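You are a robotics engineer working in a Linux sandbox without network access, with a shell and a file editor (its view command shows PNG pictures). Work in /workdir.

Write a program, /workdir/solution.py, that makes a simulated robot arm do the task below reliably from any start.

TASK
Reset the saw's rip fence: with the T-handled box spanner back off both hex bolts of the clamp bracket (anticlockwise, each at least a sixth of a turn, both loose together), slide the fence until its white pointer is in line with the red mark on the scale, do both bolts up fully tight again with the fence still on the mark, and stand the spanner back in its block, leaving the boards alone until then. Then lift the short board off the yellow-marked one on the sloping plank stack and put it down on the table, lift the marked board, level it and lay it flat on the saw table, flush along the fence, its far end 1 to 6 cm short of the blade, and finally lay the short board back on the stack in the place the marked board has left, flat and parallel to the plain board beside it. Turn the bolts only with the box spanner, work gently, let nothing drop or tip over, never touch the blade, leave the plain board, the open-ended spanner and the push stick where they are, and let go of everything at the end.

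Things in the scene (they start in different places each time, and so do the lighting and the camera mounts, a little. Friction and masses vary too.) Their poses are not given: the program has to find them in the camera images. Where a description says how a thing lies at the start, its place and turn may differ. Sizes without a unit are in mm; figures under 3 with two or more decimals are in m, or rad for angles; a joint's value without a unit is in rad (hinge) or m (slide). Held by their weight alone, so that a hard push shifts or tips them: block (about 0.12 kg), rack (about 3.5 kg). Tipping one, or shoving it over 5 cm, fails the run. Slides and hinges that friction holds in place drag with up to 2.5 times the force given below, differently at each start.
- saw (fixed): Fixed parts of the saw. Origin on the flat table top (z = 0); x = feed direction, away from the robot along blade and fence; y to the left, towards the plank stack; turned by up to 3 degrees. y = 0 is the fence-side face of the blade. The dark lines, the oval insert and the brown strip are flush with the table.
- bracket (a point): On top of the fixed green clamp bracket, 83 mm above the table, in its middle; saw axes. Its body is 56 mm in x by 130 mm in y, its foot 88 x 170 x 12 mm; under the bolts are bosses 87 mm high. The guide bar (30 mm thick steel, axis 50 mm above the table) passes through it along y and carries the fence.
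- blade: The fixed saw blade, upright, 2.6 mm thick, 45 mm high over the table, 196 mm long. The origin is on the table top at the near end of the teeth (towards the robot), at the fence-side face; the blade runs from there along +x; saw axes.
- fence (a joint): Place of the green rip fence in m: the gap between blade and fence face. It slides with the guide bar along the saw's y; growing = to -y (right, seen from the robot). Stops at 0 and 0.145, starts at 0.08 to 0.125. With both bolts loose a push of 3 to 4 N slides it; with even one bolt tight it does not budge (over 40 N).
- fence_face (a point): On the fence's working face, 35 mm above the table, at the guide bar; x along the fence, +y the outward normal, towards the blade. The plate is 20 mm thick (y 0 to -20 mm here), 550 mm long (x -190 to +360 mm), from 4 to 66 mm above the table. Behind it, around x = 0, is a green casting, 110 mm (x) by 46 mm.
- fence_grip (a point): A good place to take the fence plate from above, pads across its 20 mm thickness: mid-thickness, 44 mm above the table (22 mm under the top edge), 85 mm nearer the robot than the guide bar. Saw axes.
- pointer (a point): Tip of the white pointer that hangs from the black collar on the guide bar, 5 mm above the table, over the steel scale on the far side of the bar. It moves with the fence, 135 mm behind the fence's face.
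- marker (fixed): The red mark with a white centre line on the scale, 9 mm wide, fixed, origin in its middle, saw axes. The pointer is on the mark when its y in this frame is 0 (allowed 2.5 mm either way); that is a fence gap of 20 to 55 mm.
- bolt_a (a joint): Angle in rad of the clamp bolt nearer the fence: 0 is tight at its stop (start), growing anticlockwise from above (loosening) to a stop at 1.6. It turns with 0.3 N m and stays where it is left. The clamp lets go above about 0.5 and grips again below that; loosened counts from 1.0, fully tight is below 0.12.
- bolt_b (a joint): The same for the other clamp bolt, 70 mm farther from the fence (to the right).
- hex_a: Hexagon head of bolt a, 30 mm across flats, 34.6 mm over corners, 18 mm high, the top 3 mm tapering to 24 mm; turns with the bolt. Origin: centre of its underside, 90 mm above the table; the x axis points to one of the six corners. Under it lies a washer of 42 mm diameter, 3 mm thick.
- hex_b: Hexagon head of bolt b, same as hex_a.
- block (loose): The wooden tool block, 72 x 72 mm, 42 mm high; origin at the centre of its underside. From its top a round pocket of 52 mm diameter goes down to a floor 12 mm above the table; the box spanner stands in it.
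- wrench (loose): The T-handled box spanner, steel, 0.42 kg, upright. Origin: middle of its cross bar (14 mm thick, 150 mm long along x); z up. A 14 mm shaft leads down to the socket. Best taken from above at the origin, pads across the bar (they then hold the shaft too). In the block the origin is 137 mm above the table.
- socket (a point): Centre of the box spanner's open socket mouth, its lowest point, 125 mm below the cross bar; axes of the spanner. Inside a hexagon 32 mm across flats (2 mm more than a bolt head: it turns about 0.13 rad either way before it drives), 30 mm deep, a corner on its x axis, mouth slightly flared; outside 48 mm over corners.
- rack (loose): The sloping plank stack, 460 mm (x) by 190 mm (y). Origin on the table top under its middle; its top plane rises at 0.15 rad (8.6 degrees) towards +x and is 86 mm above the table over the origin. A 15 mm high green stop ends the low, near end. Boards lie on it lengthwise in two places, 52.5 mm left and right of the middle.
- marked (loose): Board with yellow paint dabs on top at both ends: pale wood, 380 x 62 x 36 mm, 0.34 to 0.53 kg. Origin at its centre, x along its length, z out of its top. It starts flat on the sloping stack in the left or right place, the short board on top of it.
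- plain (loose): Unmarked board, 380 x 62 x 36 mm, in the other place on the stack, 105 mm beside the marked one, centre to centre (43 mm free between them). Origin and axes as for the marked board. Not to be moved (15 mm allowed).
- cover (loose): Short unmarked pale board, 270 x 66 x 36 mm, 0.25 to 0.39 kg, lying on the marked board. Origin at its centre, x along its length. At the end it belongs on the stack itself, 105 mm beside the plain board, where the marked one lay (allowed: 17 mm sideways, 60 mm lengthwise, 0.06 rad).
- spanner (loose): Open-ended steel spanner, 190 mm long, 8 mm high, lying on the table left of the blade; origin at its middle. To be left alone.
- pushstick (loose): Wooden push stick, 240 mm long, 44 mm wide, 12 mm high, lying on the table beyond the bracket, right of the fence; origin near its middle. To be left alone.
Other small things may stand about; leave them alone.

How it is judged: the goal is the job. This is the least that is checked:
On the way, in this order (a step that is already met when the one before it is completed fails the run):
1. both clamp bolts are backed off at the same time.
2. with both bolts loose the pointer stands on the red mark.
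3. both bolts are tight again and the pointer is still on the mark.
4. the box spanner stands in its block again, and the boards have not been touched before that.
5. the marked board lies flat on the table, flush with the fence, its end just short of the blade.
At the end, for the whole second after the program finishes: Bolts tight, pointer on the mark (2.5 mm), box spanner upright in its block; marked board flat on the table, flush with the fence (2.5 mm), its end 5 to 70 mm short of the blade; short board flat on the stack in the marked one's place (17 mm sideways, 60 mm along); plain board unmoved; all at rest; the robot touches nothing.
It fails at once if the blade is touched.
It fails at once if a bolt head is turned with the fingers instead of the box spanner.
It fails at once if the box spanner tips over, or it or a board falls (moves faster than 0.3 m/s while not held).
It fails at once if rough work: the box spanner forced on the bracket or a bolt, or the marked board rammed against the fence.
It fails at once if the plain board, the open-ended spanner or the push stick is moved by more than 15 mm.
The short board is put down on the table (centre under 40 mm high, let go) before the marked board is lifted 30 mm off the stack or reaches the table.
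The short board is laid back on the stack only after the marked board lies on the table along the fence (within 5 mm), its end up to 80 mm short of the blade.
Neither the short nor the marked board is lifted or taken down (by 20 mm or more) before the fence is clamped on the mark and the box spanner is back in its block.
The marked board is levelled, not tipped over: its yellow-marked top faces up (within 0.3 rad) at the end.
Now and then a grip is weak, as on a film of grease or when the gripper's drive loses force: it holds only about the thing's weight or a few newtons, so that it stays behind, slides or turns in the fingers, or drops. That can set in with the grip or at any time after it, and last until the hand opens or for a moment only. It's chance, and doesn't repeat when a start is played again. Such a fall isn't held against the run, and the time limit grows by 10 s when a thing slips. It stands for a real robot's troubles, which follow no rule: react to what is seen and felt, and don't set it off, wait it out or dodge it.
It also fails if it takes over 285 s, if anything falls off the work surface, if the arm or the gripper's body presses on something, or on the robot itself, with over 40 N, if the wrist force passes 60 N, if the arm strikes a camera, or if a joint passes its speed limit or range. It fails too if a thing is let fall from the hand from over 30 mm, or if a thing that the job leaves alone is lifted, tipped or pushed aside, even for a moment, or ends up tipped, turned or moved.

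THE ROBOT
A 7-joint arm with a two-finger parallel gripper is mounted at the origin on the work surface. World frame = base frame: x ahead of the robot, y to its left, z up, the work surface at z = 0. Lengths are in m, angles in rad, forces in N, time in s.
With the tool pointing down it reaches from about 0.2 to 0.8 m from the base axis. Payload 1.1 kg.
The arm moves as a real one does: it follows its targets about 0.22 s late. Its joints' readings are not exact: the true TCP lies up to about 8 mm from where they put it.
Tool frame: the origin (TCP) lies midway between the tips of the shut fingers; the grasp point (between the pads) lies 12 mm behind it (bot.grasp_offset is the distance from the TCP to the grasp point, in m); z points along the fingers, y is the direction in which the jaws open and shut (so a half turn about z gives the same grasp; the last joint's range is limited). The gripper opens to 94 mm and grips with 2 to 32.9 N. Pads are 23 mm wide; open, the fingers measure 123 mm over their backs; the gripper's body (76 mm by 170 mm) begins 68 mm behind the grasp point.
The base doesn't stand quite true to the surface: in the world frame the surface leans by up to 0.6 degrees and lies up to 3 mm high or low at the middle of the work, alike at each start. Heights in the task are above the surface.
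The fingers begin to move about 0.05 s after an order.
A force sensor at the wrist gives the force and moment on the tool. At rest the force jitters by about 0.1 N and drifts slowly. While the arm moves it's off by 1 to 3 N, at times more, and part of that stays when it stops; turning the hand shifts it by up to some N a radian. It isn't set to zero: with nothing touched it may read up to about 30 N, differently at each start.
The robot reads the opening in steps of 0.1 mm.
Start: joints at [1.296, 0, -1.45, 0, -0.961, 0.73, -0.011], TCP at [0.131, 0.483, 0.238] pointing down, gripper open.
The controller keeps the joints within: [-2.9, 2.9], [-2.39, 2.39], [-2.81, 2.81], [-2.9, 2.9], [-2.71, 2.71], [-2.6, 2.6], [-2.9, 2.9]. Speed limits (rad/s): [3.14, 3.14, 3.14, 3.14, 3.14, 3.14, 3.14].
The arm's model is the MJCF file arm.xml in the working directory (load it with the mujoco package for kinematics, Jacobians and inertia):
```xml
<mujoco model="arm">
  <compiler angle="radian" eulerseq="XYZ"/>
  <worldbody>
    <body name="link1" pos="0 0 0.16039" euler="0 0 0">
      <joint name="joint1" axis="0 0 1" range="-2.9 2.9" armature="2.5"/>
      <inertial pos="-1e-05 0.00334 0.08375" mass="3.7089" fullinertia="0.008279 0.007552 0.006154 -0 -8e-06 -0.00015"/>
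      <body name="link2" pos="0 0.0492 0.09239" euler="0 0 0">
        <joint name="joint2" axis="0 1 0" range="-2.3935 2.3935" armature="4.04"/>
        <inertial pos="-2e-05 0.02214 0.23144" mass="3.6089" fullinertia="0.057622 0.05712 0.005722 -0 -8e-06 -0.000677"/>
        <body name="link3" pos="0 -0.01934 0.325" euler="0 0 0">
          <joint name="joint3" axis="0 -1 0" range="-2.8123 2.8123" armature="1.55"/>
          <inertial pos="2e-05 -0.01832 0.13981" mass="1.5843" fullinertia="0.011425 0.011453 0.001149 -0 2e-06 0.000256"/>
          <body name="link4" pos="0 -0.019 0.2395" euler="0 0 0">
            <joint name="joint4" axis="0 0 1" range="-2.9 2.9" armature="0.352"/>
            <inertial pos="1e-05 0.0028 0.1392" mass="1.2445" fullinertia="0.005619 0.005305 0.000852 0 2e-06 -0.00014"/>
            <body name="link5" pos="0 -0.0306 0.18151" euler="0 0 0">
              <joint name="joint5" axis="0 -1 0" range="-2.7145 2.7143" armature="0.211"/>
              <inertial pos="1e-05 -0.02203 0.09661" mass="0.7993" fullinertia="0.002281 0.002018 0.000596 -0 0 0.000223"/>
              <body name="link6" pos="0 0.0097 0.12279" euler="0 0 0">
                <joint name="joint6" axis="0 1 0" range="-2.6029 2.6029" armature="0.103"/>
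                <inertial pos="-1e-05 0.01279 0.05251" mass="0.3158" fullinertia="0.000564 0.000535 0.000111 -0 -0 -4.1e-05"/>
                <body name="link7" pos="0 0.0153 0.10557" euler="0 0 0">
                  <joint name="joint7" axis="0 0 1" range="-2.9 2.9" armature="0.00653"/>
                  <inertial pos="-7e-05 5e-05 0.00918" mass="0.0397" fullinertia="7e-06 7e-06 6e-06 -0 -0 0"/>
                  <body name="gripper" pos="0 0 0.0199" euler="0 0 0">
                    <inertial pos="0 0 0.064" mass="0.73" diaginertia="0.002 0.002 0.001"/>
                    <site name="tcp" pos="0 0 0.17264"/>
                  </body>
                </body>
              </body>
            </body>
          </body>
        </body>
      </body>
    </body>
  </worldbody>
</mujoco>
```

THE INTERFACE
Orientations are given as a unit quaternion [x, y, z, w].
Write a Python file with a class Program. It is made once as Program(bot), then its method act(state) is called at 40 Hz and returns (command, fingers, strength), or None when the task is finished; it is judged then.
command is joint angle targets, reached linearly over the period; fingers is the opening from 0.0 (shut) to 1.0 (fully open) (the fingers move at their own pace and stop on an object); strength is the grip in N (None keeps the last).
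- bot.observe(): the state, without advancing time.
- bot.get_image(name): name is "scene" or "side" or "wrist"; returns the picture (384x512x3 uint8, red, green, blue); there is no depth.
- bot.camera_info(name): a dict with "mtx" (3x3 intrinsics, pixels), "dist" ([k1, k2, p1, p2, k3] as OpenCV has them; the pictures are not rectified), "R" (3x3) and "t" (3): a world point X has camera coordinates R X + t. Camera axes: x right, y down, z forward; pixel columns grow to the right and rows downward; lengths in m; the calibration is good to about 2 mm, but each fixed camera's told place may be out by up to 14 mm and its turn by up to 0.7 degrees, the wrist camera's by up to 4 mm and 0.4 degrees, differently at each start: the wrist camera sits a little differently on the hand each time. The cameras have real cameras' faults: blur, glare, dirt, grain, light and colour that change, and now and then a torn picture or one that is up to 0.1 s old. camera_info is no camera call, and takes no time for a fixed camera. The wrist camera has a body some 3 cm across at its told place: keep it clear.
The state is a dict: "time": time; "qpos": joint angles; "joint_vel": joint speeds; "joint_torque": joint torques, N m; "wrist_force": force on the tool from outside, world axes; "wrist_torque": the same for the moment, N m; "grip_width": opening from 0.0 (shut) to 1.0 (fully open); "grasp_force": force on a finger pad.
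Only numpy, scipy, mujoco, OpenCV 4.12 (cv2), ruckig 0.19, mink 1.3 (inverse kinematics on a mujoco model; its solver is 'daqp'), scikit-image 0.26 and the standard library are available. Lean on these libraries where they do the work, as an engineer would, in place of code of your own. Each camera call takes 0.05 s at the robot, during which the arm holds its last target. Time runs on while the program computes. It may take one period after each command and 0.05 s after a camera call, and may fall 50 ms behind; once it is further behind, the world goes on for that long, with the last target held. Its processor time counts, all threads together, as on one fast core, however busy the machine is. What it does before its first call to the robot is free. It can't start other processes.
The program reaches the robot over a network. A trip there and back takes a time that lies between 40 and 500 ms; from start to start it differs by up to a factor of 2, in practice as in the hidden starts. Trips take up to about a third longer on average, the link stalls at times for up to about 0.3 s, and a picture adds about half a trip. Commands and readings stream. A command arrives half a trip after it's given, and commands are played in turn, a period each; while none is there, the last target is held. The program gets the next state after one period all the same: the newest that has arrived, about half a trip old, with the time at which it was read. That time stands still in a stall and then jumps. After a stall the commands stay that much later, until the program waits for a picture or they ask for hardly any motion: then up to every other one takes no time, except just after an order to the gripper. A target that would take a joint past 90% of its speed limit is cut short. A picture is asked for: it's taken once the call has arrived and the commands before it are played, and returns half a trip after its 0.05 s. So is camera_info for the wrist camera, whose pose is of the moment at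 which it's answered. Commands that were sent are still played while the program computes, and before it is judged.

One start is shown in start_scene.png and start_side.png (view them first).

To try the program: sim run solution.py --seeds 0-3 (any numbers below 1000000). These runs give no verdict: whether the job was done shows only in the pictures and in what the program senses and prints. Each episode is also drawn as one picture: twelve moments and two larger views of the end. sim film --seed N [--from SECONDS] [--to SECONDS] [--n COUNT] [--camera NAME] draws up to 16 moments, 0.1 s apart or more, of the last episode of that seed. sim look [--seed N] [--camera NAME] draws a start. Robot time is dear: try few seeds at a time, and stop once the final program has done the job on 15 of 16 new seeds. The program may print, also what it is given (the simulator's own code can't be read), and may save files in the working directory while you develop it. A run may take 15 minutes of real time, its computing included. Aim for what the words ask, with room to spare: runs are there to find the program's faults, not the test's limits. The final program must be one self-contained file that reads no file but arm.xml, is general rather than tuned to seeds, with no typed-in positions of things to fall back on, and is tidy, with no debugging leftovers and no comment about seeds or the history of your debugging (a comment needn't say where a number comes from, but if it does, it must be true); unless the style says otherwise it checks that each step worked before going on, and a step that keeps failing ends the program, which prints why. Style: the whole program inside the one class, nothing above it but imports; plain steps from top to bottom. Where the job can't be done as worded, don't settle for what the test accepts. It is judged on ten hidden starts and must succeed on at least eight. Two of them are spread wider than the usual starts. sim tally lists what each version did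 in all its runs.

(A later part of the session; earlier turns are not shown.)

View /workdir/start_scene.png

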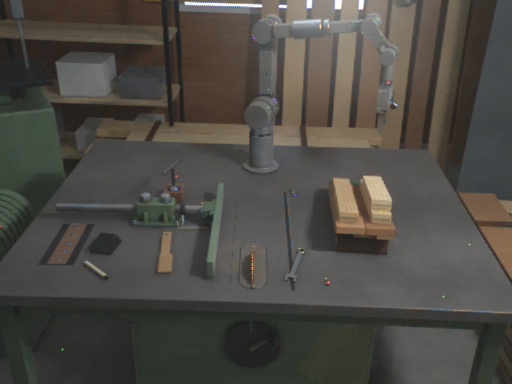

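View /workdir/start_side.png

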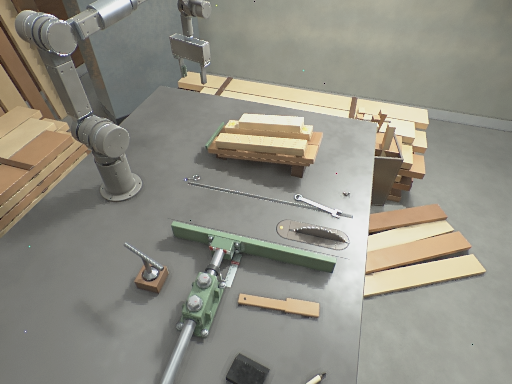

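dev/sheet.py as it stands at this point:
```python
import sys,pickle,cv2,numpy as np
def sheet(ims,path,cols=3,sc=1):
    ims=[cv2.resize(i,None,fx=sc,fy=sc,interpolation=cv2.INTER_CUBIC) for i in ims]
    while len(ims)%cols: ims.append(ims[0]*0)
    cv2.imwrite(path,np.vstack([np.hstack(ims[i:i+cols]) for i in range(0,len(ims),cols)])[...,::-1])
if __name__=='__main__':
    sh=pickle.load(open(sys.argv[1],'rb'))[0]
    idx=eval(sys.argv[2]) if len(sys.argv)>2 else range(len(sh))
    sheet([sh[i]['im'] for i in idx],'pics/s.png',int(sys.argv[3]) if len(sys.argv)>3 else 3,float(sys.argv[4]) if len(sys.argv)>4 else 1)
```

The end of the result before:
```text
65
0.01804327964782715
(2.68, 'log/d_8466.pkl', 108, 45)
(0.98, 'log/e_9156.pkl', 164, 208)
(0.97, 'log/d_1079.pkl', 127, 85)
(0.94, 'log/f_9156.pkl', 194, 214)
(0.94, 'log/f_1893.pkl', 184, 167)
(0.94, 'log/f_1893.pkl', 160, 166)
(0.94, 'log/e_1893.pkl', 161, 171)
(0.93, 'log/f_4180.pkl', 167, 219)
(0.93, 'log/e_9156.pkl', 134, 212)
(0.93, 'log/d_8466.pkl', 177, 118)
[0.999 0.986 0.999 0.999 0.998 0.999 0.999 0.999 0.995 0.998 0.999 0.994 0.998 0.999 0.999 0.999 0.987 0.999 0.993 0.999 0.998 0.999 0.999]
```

```bash
cd /workdir; md5sum solution.py; sim run solution.py --seeds 107 > log/j0.txt; sim run solution.py --seeds 200-205 > log/j1.txt; grep -hE "^seed|peaks|slip|slid|STOP|done$|Error|lies|bolts at|stands" log/j0.txt log/j1.txt
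```

```text
4a8bed426a40f298af357f6a3e6ae0a9  solution.py
seed 107: ran (184.87 s, 1.77 s of it while the program computed)
  peaks (forces smoothed over 0.04 s; joint_speed as a share of its limit): {'wrist_N': 20.78, 'joint_speed': 0.79}
     55.0 s  bolt a stands at 1.26 rad
    105.8 s  bolts at [0. 0.] rad, pointer +1.0 mm from the mark
    166.0 s  the marked board lies -0.6 mm from the fence, 47 mm from the blade
    183.5 s  done
seed 107 drawn, picture: /workdir/pics/film_50_107.png
seed 200: ran (185.75 s, 1.5 s of it while the program computed)
  peaks (forces smoothed over 0.04 s; joint_speed as a share of its limit): {'wrist_N': 16.72, 'joint_speed': 0.78}
     54.1 s  bolt a stands at 1.28 rad
    103.6 s  bolts at [0.   0.02] rad, pointer +1.0 mm from the mark
    164.6 s  the marked board lies -1.1 mm from the fence, 34 mm from the blade
    184.4 s  done
seed 201: ran (187.16 s, 1.48 s of it while the program computed)
  peaks (forces smoothed over 0.04 s; joint_speed as a share of its limit): {'wrist_N': 17.49, 'joint_speed': 0.79}
     54.1 s  bolt a stands at 1.34 rad
    105.1 s  bolts at [-0.02  0.02] rad, pointer +0.3 mm from the mark
    165.8 s  the marked board lies -0.9 mm from the fence, 43 mm from the blade
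    185.8 s  done
seed 202: ran (197.62 s, 2.04 s of it while the program computed)
  peaks (forces smoothed over 0.04 s; joint_speed as a share of its limit): {'wrist_N': 16.9, 'joint_speed': 0.76}
     54.7 s  bolt a stands at 1.26 rad
    105.8 s  bolts at [ 0.02 -0.04] rad, pointer +0.5 mm from the mark
    141.1 s  the marked board slipped: the grip weakened
    176.9 s  the marked board lies -0.7 mm from the fence, 36 mm from the blade
    196.3 s  done
seed 203: ran (187.57 s, 1.72 s of it while the program computed)
  peaks (forces smoothed over 0.04 s; joint_speed as a share of its limit): {'wrist_N': 16.7, 'joint_speed': 0.78}
     54.1 s  bolt a stands at 1.24 rad
    104.8 s  bolts at [ 0.   -0.04] rad, pointer +0.0 mm from the mark
    166.5 s  the marked board lies -0.5 mm from the fence, 35 mm from the blade
    186.3 s  done
seed 204: ran (187.72 s, 1.58 s of it while the program computed)
  peaks (forces smoothed over 0.04 s; joint_speed as a share of its limit): {'wrist_N': 15.32, 'joint_speed': 0.78}
     55.3 s  bolt a stands at 1.30 rad
    106.4 s  bolts at [-0.02 -0.02] rad, pointer +0.8 mm from the mark
    167.0 s  the marked board lies -1.2 mm from the fence, 45 mm from the blade
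    186.4 s  done
seed 205: ran (186.45 s, 1.77 s of it while the program computed)
  peaks (forces smoothed over 0.04 s; joint_speed as a share of its limit): {'wrist_N': 15.6, 'joint_speed': 0.77}
     54.2 s  bolt a stands at 1.26 rad
    104.3 s  bolts at [-0.02  0.02] rad, pointer +0.3 mm from the mark
    165.3 s  the marked board lies -0.3 mm from the fence, 36 mm from the blade
    185.1 s  done
seed 200 drawn, picture: /workdir/pics/film_56_200.png
seed 201 drawn, picture: /workdir/pics/film_56_201.png
seed 202 drawn, picture: /workdir/pics/film_56_202.png
seed 203 drawn, picture: /workdir/pics/film_56_203.png
seed 204 drawn, picture: /workdir/pics/film_56_204.png
seed 205 drawn, picture: /workdir/pics/film_56_205.png
```

```bash
cd /workdir; sim run solution.py --seeds 206-210 > log/j2.txt; sim run solution.py --seeds 211-215 > log/j3.txt; grep -hE "^seed|peaks|slip|slid|STOP|done$|Error|lies|bolts at|stands" log/j2.txt log/j3.txt
```

```text
seed 206: ran (185.32 s, 1.52 s of it while the program computed)
  peaks (forces smoothed over 0.04 s; joint_speed as a share of its limit): {'wrist_N': 17.07, 'joint_speed': 0.79}
     54.2 s  bolt a stands at 1.24 rad
    104.7 s  bolts at [ 0.02 -0.02] rad, pointer +0.8 mm from the mark
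    164.6 s  the marked board lies -1.0 mm from the fence, 35 mm from the blade
    184.0 s  done
seed 207: ran (187.29 s, 1.52 s of it while the program computed)
  peaks (forces smoothed over 0.04 s; joint_speed as a share of its limit): {'wrist_N': 15.8, 'joint_speed': 0.78}
     54.5 s  bolt a stands at 1.32 rad
    104.8 s  bolts at [0.02 0.06] rad, pointer -0.3 mm from the mark
    165.3 s  the marked board lies -1.3 mm from the fence, 46 mm from the blade
    186.0 s  done
seed 208: ran (191.23 s, 1.72 s of it while the program computed)
  peaks (forces smoothed over 0.04 s; joint_speed as a share of its limit): {'wrist_N': 15.59, 'joint_speed': 0.77}
     56.2 s  bolt a stands at 1.26 rad
    108.3 s  bolts at [ 0.04 -0.02] rad, pointer +0.5 mm from the mark
    170.2 s  the marked board lies -1.0 mm from the fence, 35 mm from the blade
    189.9 s  done
seed 209: ran (185.79 s, 1.79 s of it while the program computed)
  peaks (forces smoothed over 0.04 s; joint_speed as a share of its limit): {'wrist_N': 16.28, 'joint_speed': 0.77}
     54.2 s  bolt a stands at 1.28 rad
    104.4 s  bolts at [-0.02  0.  ] rad, pointer +0.5 mm from the mark
    164.9 s  the marked board lies -0.9 mm from the fence, 36 mm from the blade
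    184.5 s  done
seed 210: ran (189.26 s, 1.4 s of it while the program computed)
  peaks (forces smoothed over 0.04 s; joint_speed as a share of its limit): {'wrist_N': 16.58, 'joint_speed': 0.76}
     55.8 s  bolt a stands at 1.30 rad
    107.0 s  bolts at [0.04 0.04] rad, pointer +1.0 mm from the mark
    168.1 s  the marked board lies -1.3 mm from the fence, 35 mm from the blade
    187.9 s  done
seed 206 drawn, picture: /workdir/pics/film_61_206.png
seed 207 drawn, picture: /workdir/pics/film_61_207.png
seed 208 drawn, picture: /workdir/pics/film_61_208.png
seed 209 drawn, picture: /workdir/pics/film_61_209.png
seed 210 drawn, picture: /workdir/pics/film_61_210.png
seed 211: ran (184.74 s, 1.51 s of it while the program computed)
  peaks (forces smoothed over 0.04 s; joint_speed as a share of its limit): {'wrist_N': 16.48, 'joint_speed': 0.76}
     54.9 s  bolt a stands at 1.30 rad
    105.2 s  bolts at [0.02 0.02] rad, pointer +0.5 mm from the mark
    165.0 s  the marked board lies -1.2 mm from the fence, 36 mm from the blade
    183.4 s  done
seed 212: ran (184.28 s, 1.45 s of it while the program computed)
  peaks (forces smoothed over 0.04 s; joint_speed as a share of its limit): {'wrist_N': 16.49, 'joint_speed': 0.77}
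     54.8 s  bolt a stands at 1.26 rad
    104.8 s  bolts at [0.   0.04] rad, pointer +1.0 mm from the mark
    164.1 s  the marked board lies -1.2 mm from the fence, 36 mm from the blade
    183.0 s  done
seed 213: ran (114.33 s, 1.72 s of it while the program computed)
  peaks (forces smoothed over 0.04 s; joint_speed as a share of its limit): {'wrist_N': 15.49, 'joint_speed': 0.68}
     54.7 s  bolt a stands at 1.34 rad
    112.8 s  STOPPED: could not see both bolts, and the pointer on the mark
seed 214: ran (198.52 s, 1.74 s of it while the program computed)
  peaks (forces smoothed over 0.04 s; joint_speed as a share of its limit): {'wrist_N': 17.85, 'joint_speed': 0.82}
     54.8 s  bolt a stands at 1.28 rad
    106.8 s  bolts at [-0.04 -0.04] rad, pointer +0.5 mm from the mark
    168.0 s  the marked board lies -0.7 mm from the fence, 36 mm from the blade
    173.5 s  the short board slipped: the grip weakened
    197.2 s  done
seed 215: ran (186.1 s, 1.52 s of it while the program computed)
  peaks (forces smoothed over 0.04 s; joint_speed as a share of its limit): {'wrist_N': 16.32, 'joint_speed': 0.79}
     53.7 s  bolt a stands at 1.26 rad
    104.5 s  bolts at [ 0.   -0.02] rad, pointer +0.8 mm from the mark
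    164.8 s  the marked board lies -1.2 mm from the fence, 43 mm from the blade
    184.8 s  done
seed 211 drawn, picture: /workdir/pics/film_66_211.png
seed 212 drawn, picture: /workdir/pics/film_66_212.png
seed 213 drawn, picture: /workdir/pics/film_66_213.png
seed 214 drawn, picture: /workdir/pics/film_66_214.png
seed 215 drawn, picture: /workdir/pics/film_66_215.png
```

```bash
cd /workdir; awk '/^seed 213/,/^seed 214/' log/j3.txt | head -14; sim film --seed 213 --from 105.4 --to 113.4 --n 4 --camera wrist; python - <<'E'
import sys,glob,cv2
sys.path.insert(0,'dev')
from sheet import *
fs=sorted(glob.glob('pics/film_*_2[01][0-9].png'),key=lambda f:f[-7:])
ims=[]
for f in fs:
    im=cv2.imread(f)[675:,600:][70:430,100:500].copy(); cv2.putText(im,f[-7:-4],(5,25),0,0.8,(0,255,255),2); ims.append(im[...,::-1])
sheet(ims,'pics/s.png',4,1.25)
E
```

View /workdir/pics/film_66_213.png

View /workdir/pics/s.png

```text
seed 213: ran (114.33 s, 1.72 s of it while the program computed)
  peaks (forces smoothed over 0.04 s; joint_speed as a share of its limit): {'wrist_N': 15.49, 'joint_speed': 0.68}
  printed:
     39.2 s  bolt a backed off with 0.32 N m
     49.4 s  bolt b backed off with 0.31 N m
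     54.7 s  bolt a stands at 1.34 rad
     54.7 s  pointer -66.3 mm from the mark
     66.0 s  pointer +0.5 mm from the mark
     78.4 s  bolt b done up with 0.71 N m
     92.5 s  bolt a done up with 0.81 N m
    112.8 s  STOPPED: could not see both bolts, and the pointer on the mark
seed 214: ran (198.52 s, 1.74 s of it while the program computed)
seed 213 drawn, picture: /workdir/pics/film_66_213.png
seed 214 drawn, picture: /workdir/pics/film_66_214.png
picture: /workdir/pics/part_2_213.png
```

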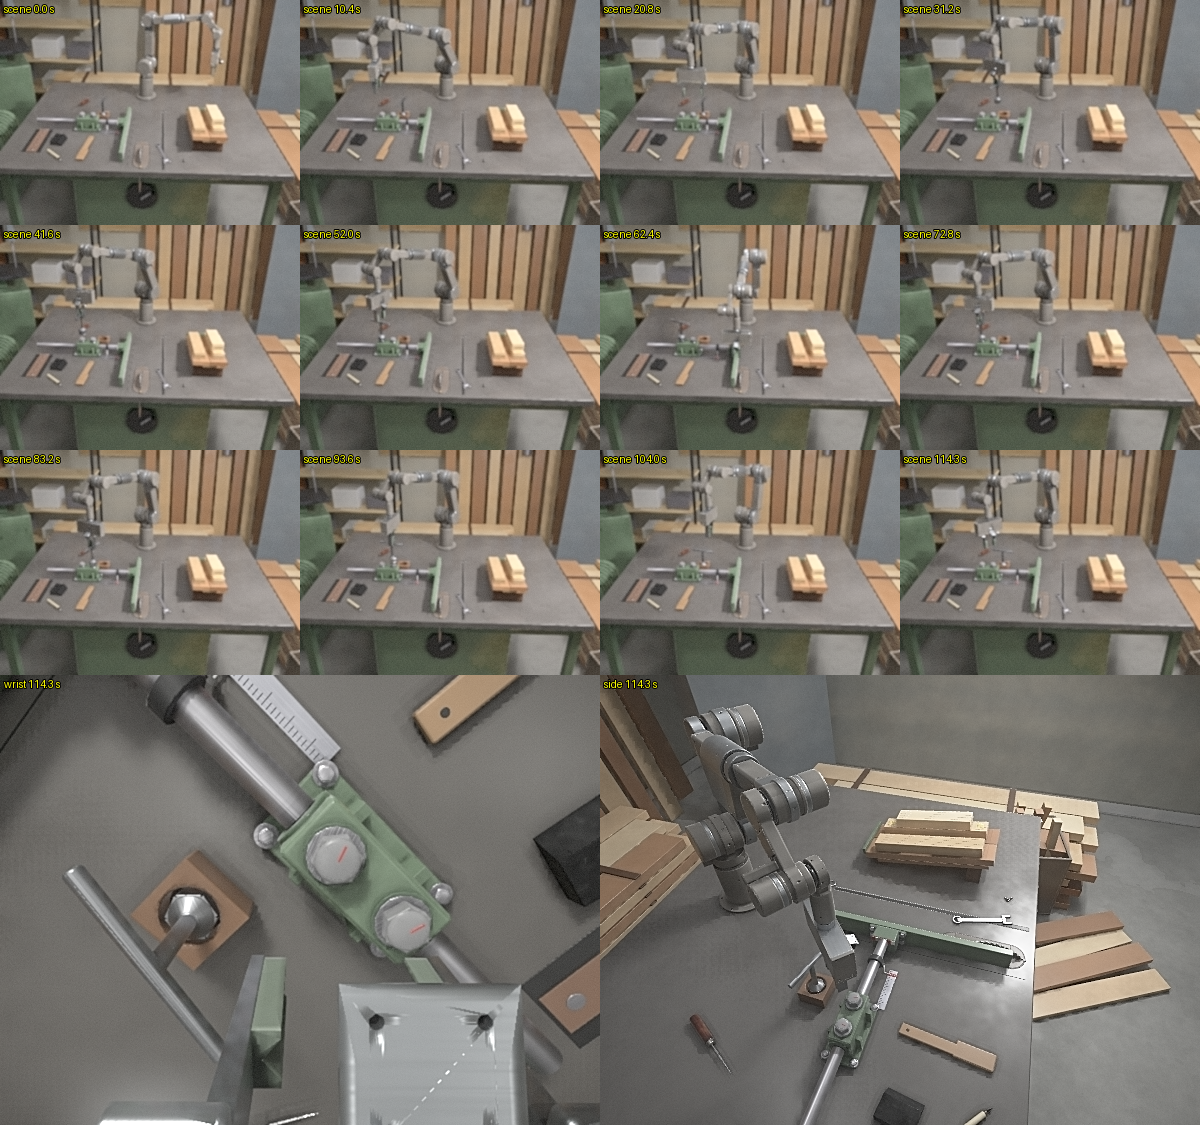

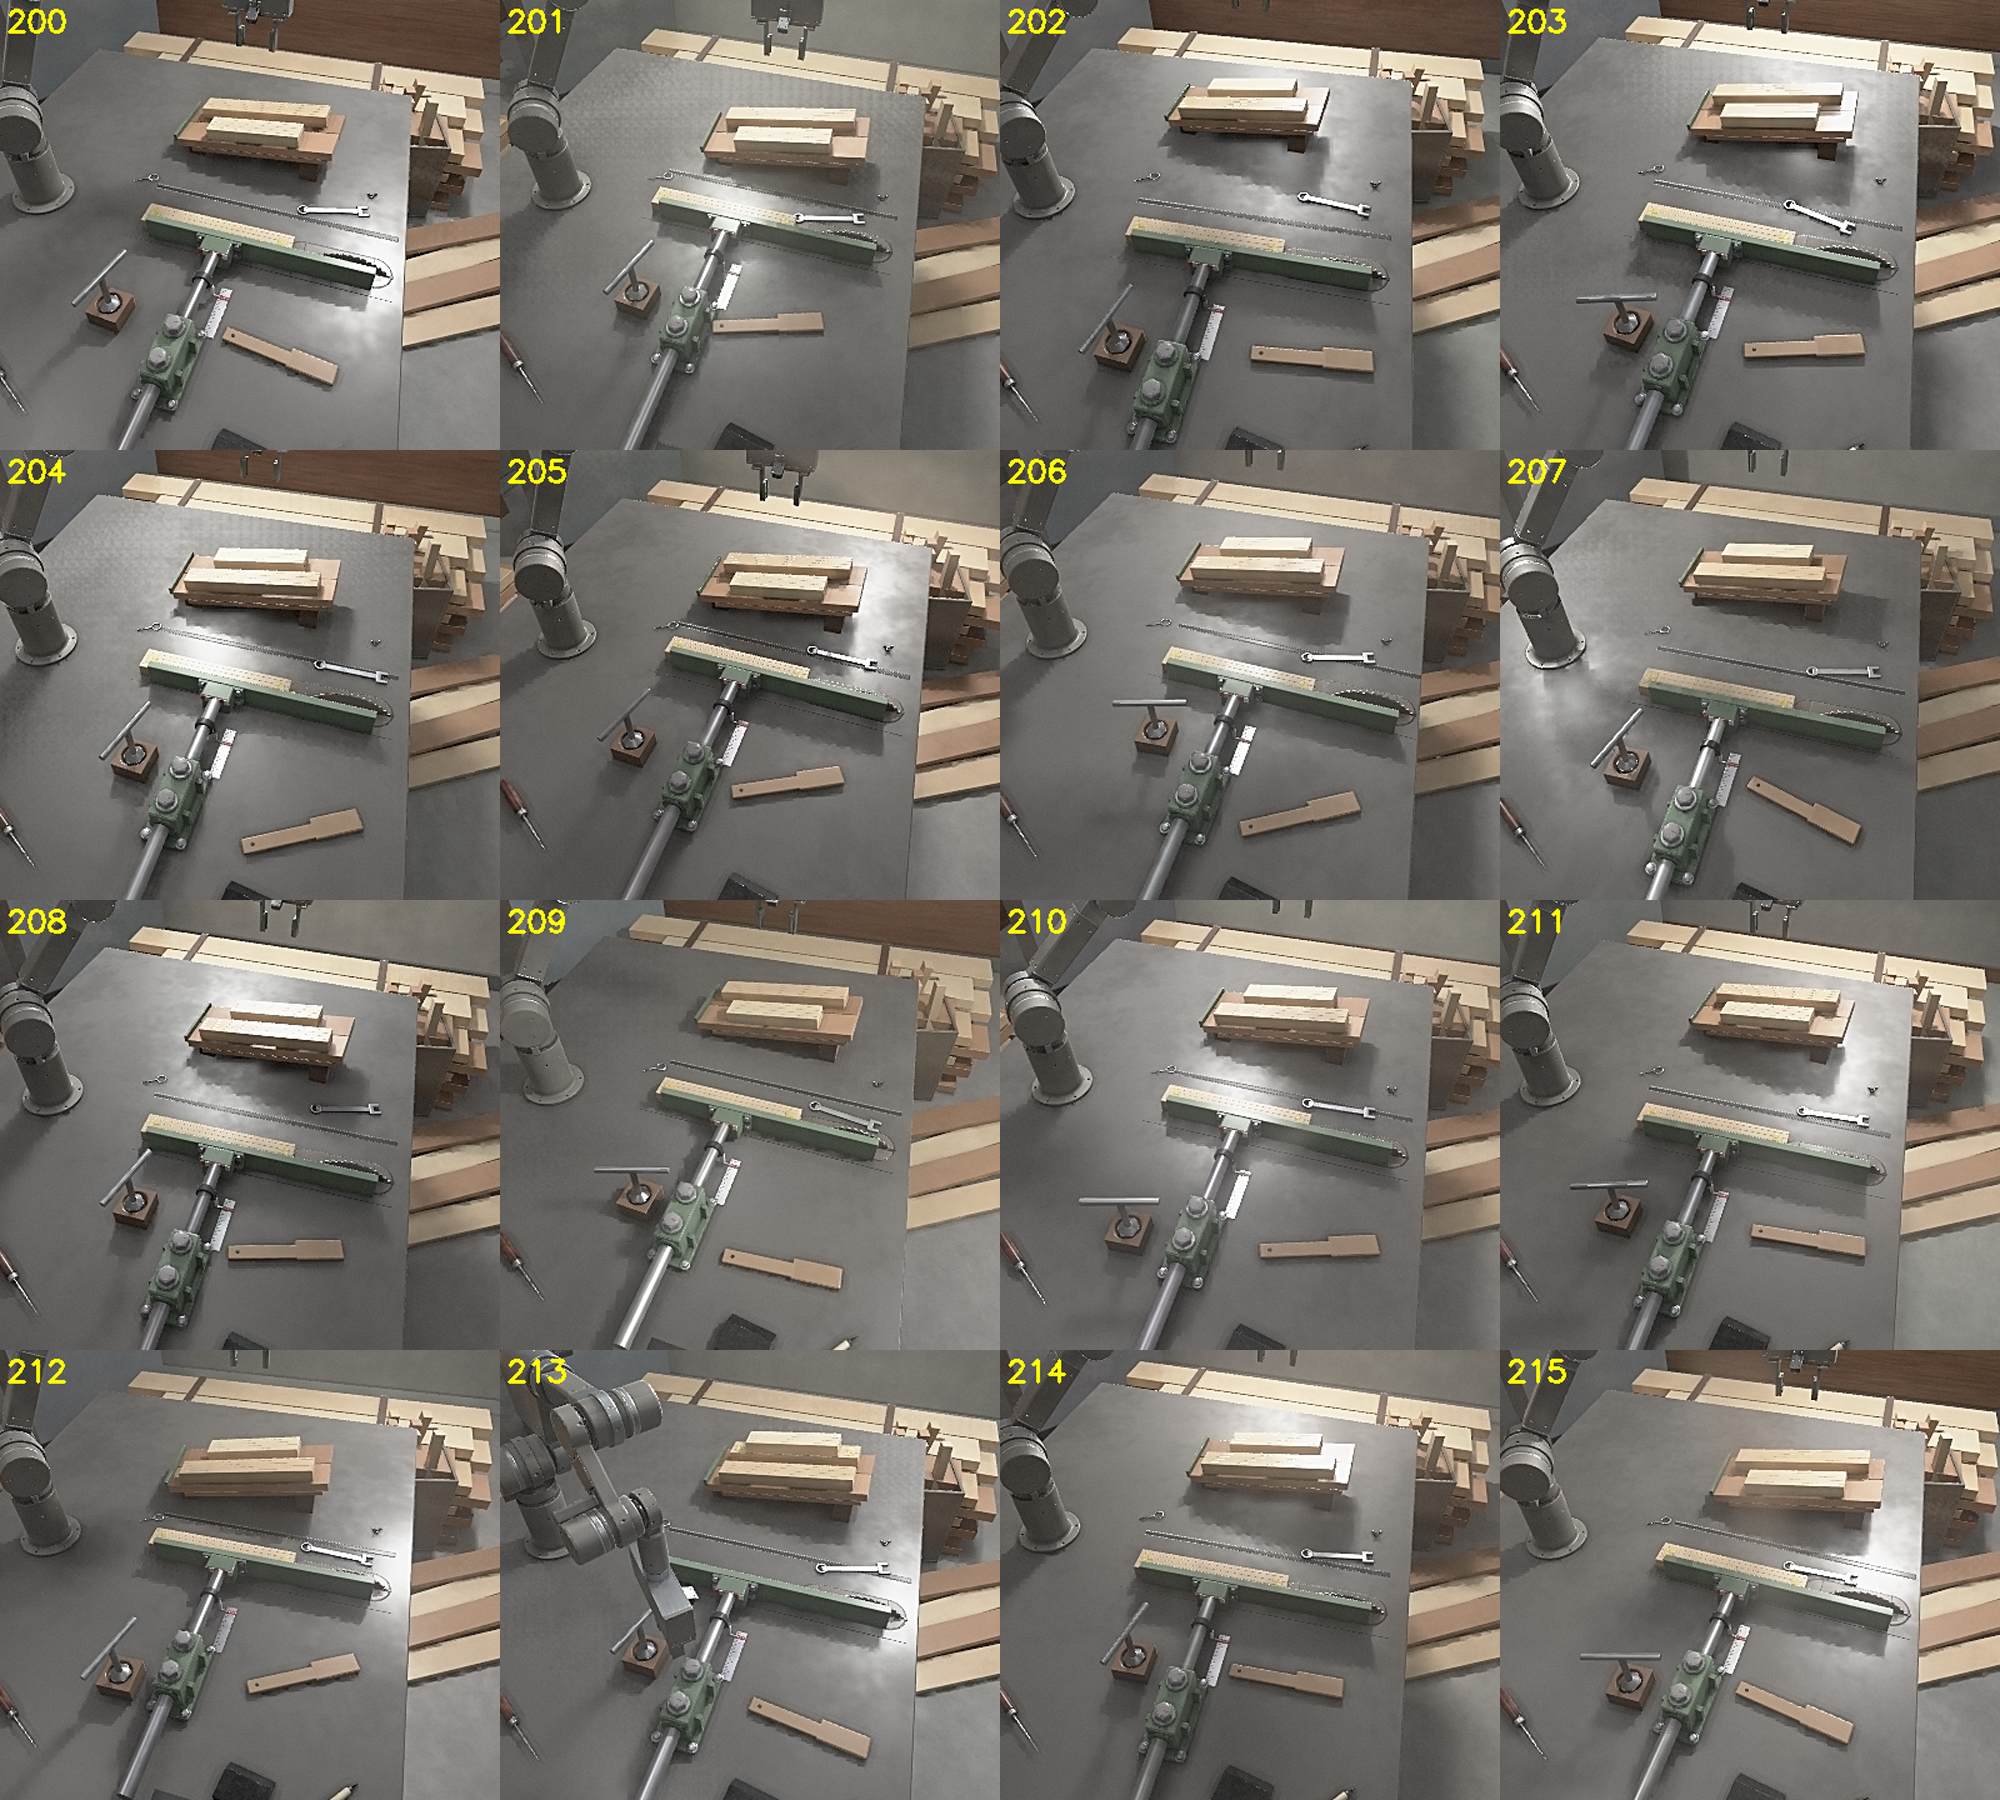

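View /workdir/pics/part_2_213.png

```bash
cd /workdir; md5sum solution.py; sim tally | tail -25; grep -nE "seed|debug|open\(|pickle" solution.py; grep -h "done up" log/j[123].txt | awk '{print $8}' | sort -n | sed -n '1p;$p'; grep -h "short board is down" log/j[123].txt | awk '{print $8}' | sort -n | tail -1
```

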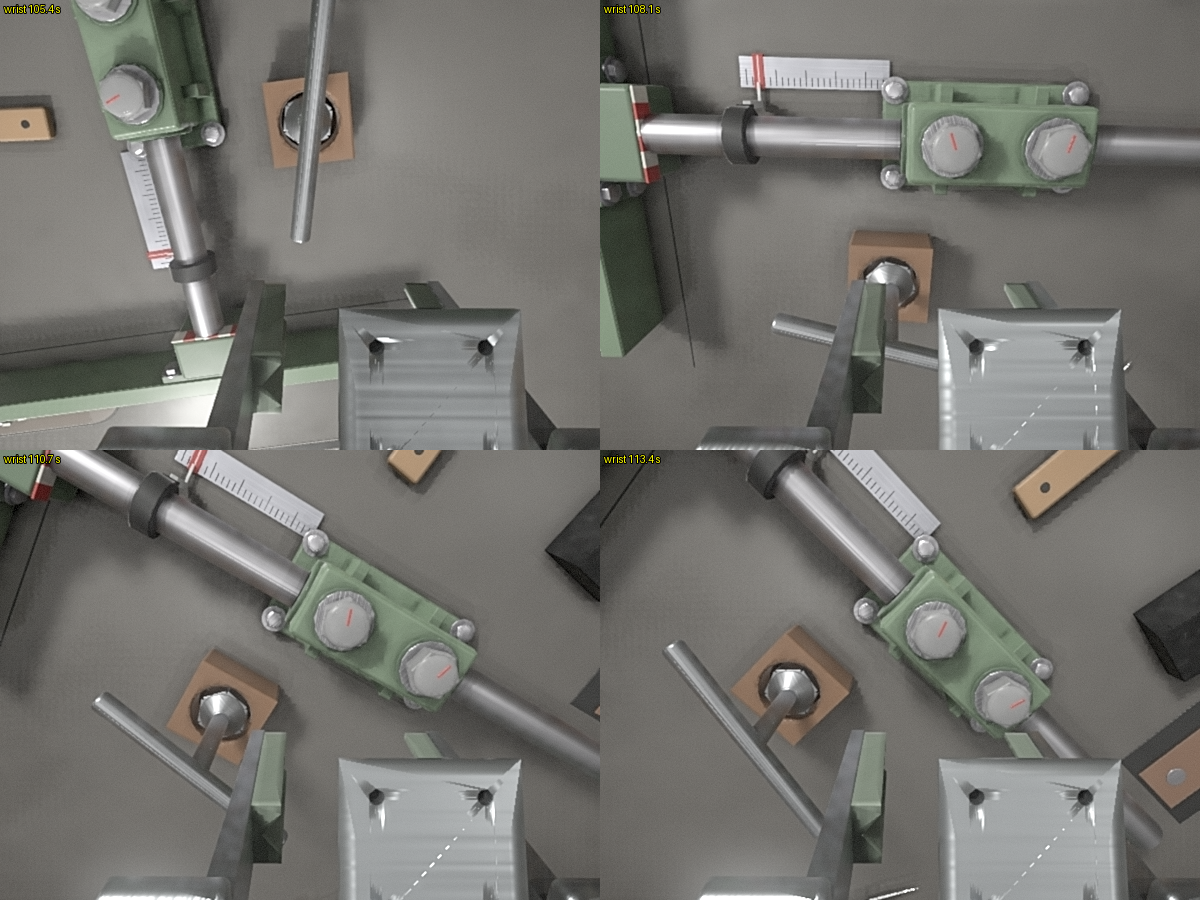

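```text
4a8bed426a40f298af357f6a3e6ae0a9  solution.py
versions 1-1: 2 runs
version 2, dev/p1.py: 2 runs, on seeds 0-1; peak wrist force 2 N, highest fall 0 mm, largest shift of a thing to be left alone 0 mm
version 3, dev/p2.py: 6 runs, on seeds 2-7; peak wrist force 1 N, highest fall 0 mm, largest shift of a thing to be left alone 0 mm
version 4, dev/_run.py: 4 runs, on seeds 0-3; peak wrist force 1 N, highest fall 0 mm, largest shift of a thing to be left alone 0 mm
version 5, dev/_run.py: 2 runs, on seeds 1-2; peak wrist force 15 N, highest fall 0 mm, largest shift of a thing to be left alone 0 mm
version 6, dev/_run.py: 2 runs, on seeds 0-1; peak wrist force 28 N, highest fall 45 mm, largest shift of a thing to be left alone 0 mm
version 7, dev/_run.py: 6 runs, on seeds 1-6; peak wrist force 17 N, highest fall 0 mm, largest shift of a thing to be left alone 0 mm
version 8, dev/_run.py: 8 runs, on seeds 7-14; peak wrist force 18 N, highest fall 0 mm, largest shift of a thing to be left alone 0 mm
version 9, dev/_run.py: 3 runs, on seeds 9-11; peak wrist force 20 N, highest fall 116 mm, largest shift of a thing to be left alone 0 mm
version 10, dev/_run.py: 3 runs, on seeds 12-14; peak wrist force 18 N, highest fall 144 mm, largest shift of a thing to be left alone 0 mm
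version 11, solution.py: 10 runs, on seeds 100-109; peak wrist force 18 N, highest fall 0 mm, largest shift of a thing to be left alone 0 mm
version 12, dev/_run.py: 1 runs, on seeds 107; peak wrist force 17 N, highest fall 0 mm, largest shift of a thing to be left alone 0 mm
version 13, solution.py as it stands: 17 runs, on seeds 107,200-215; peak wrist force 21 N, highest fall 1 mm, largest shift of a thing to be left alone 0 mm
0.68
0.95
3
```

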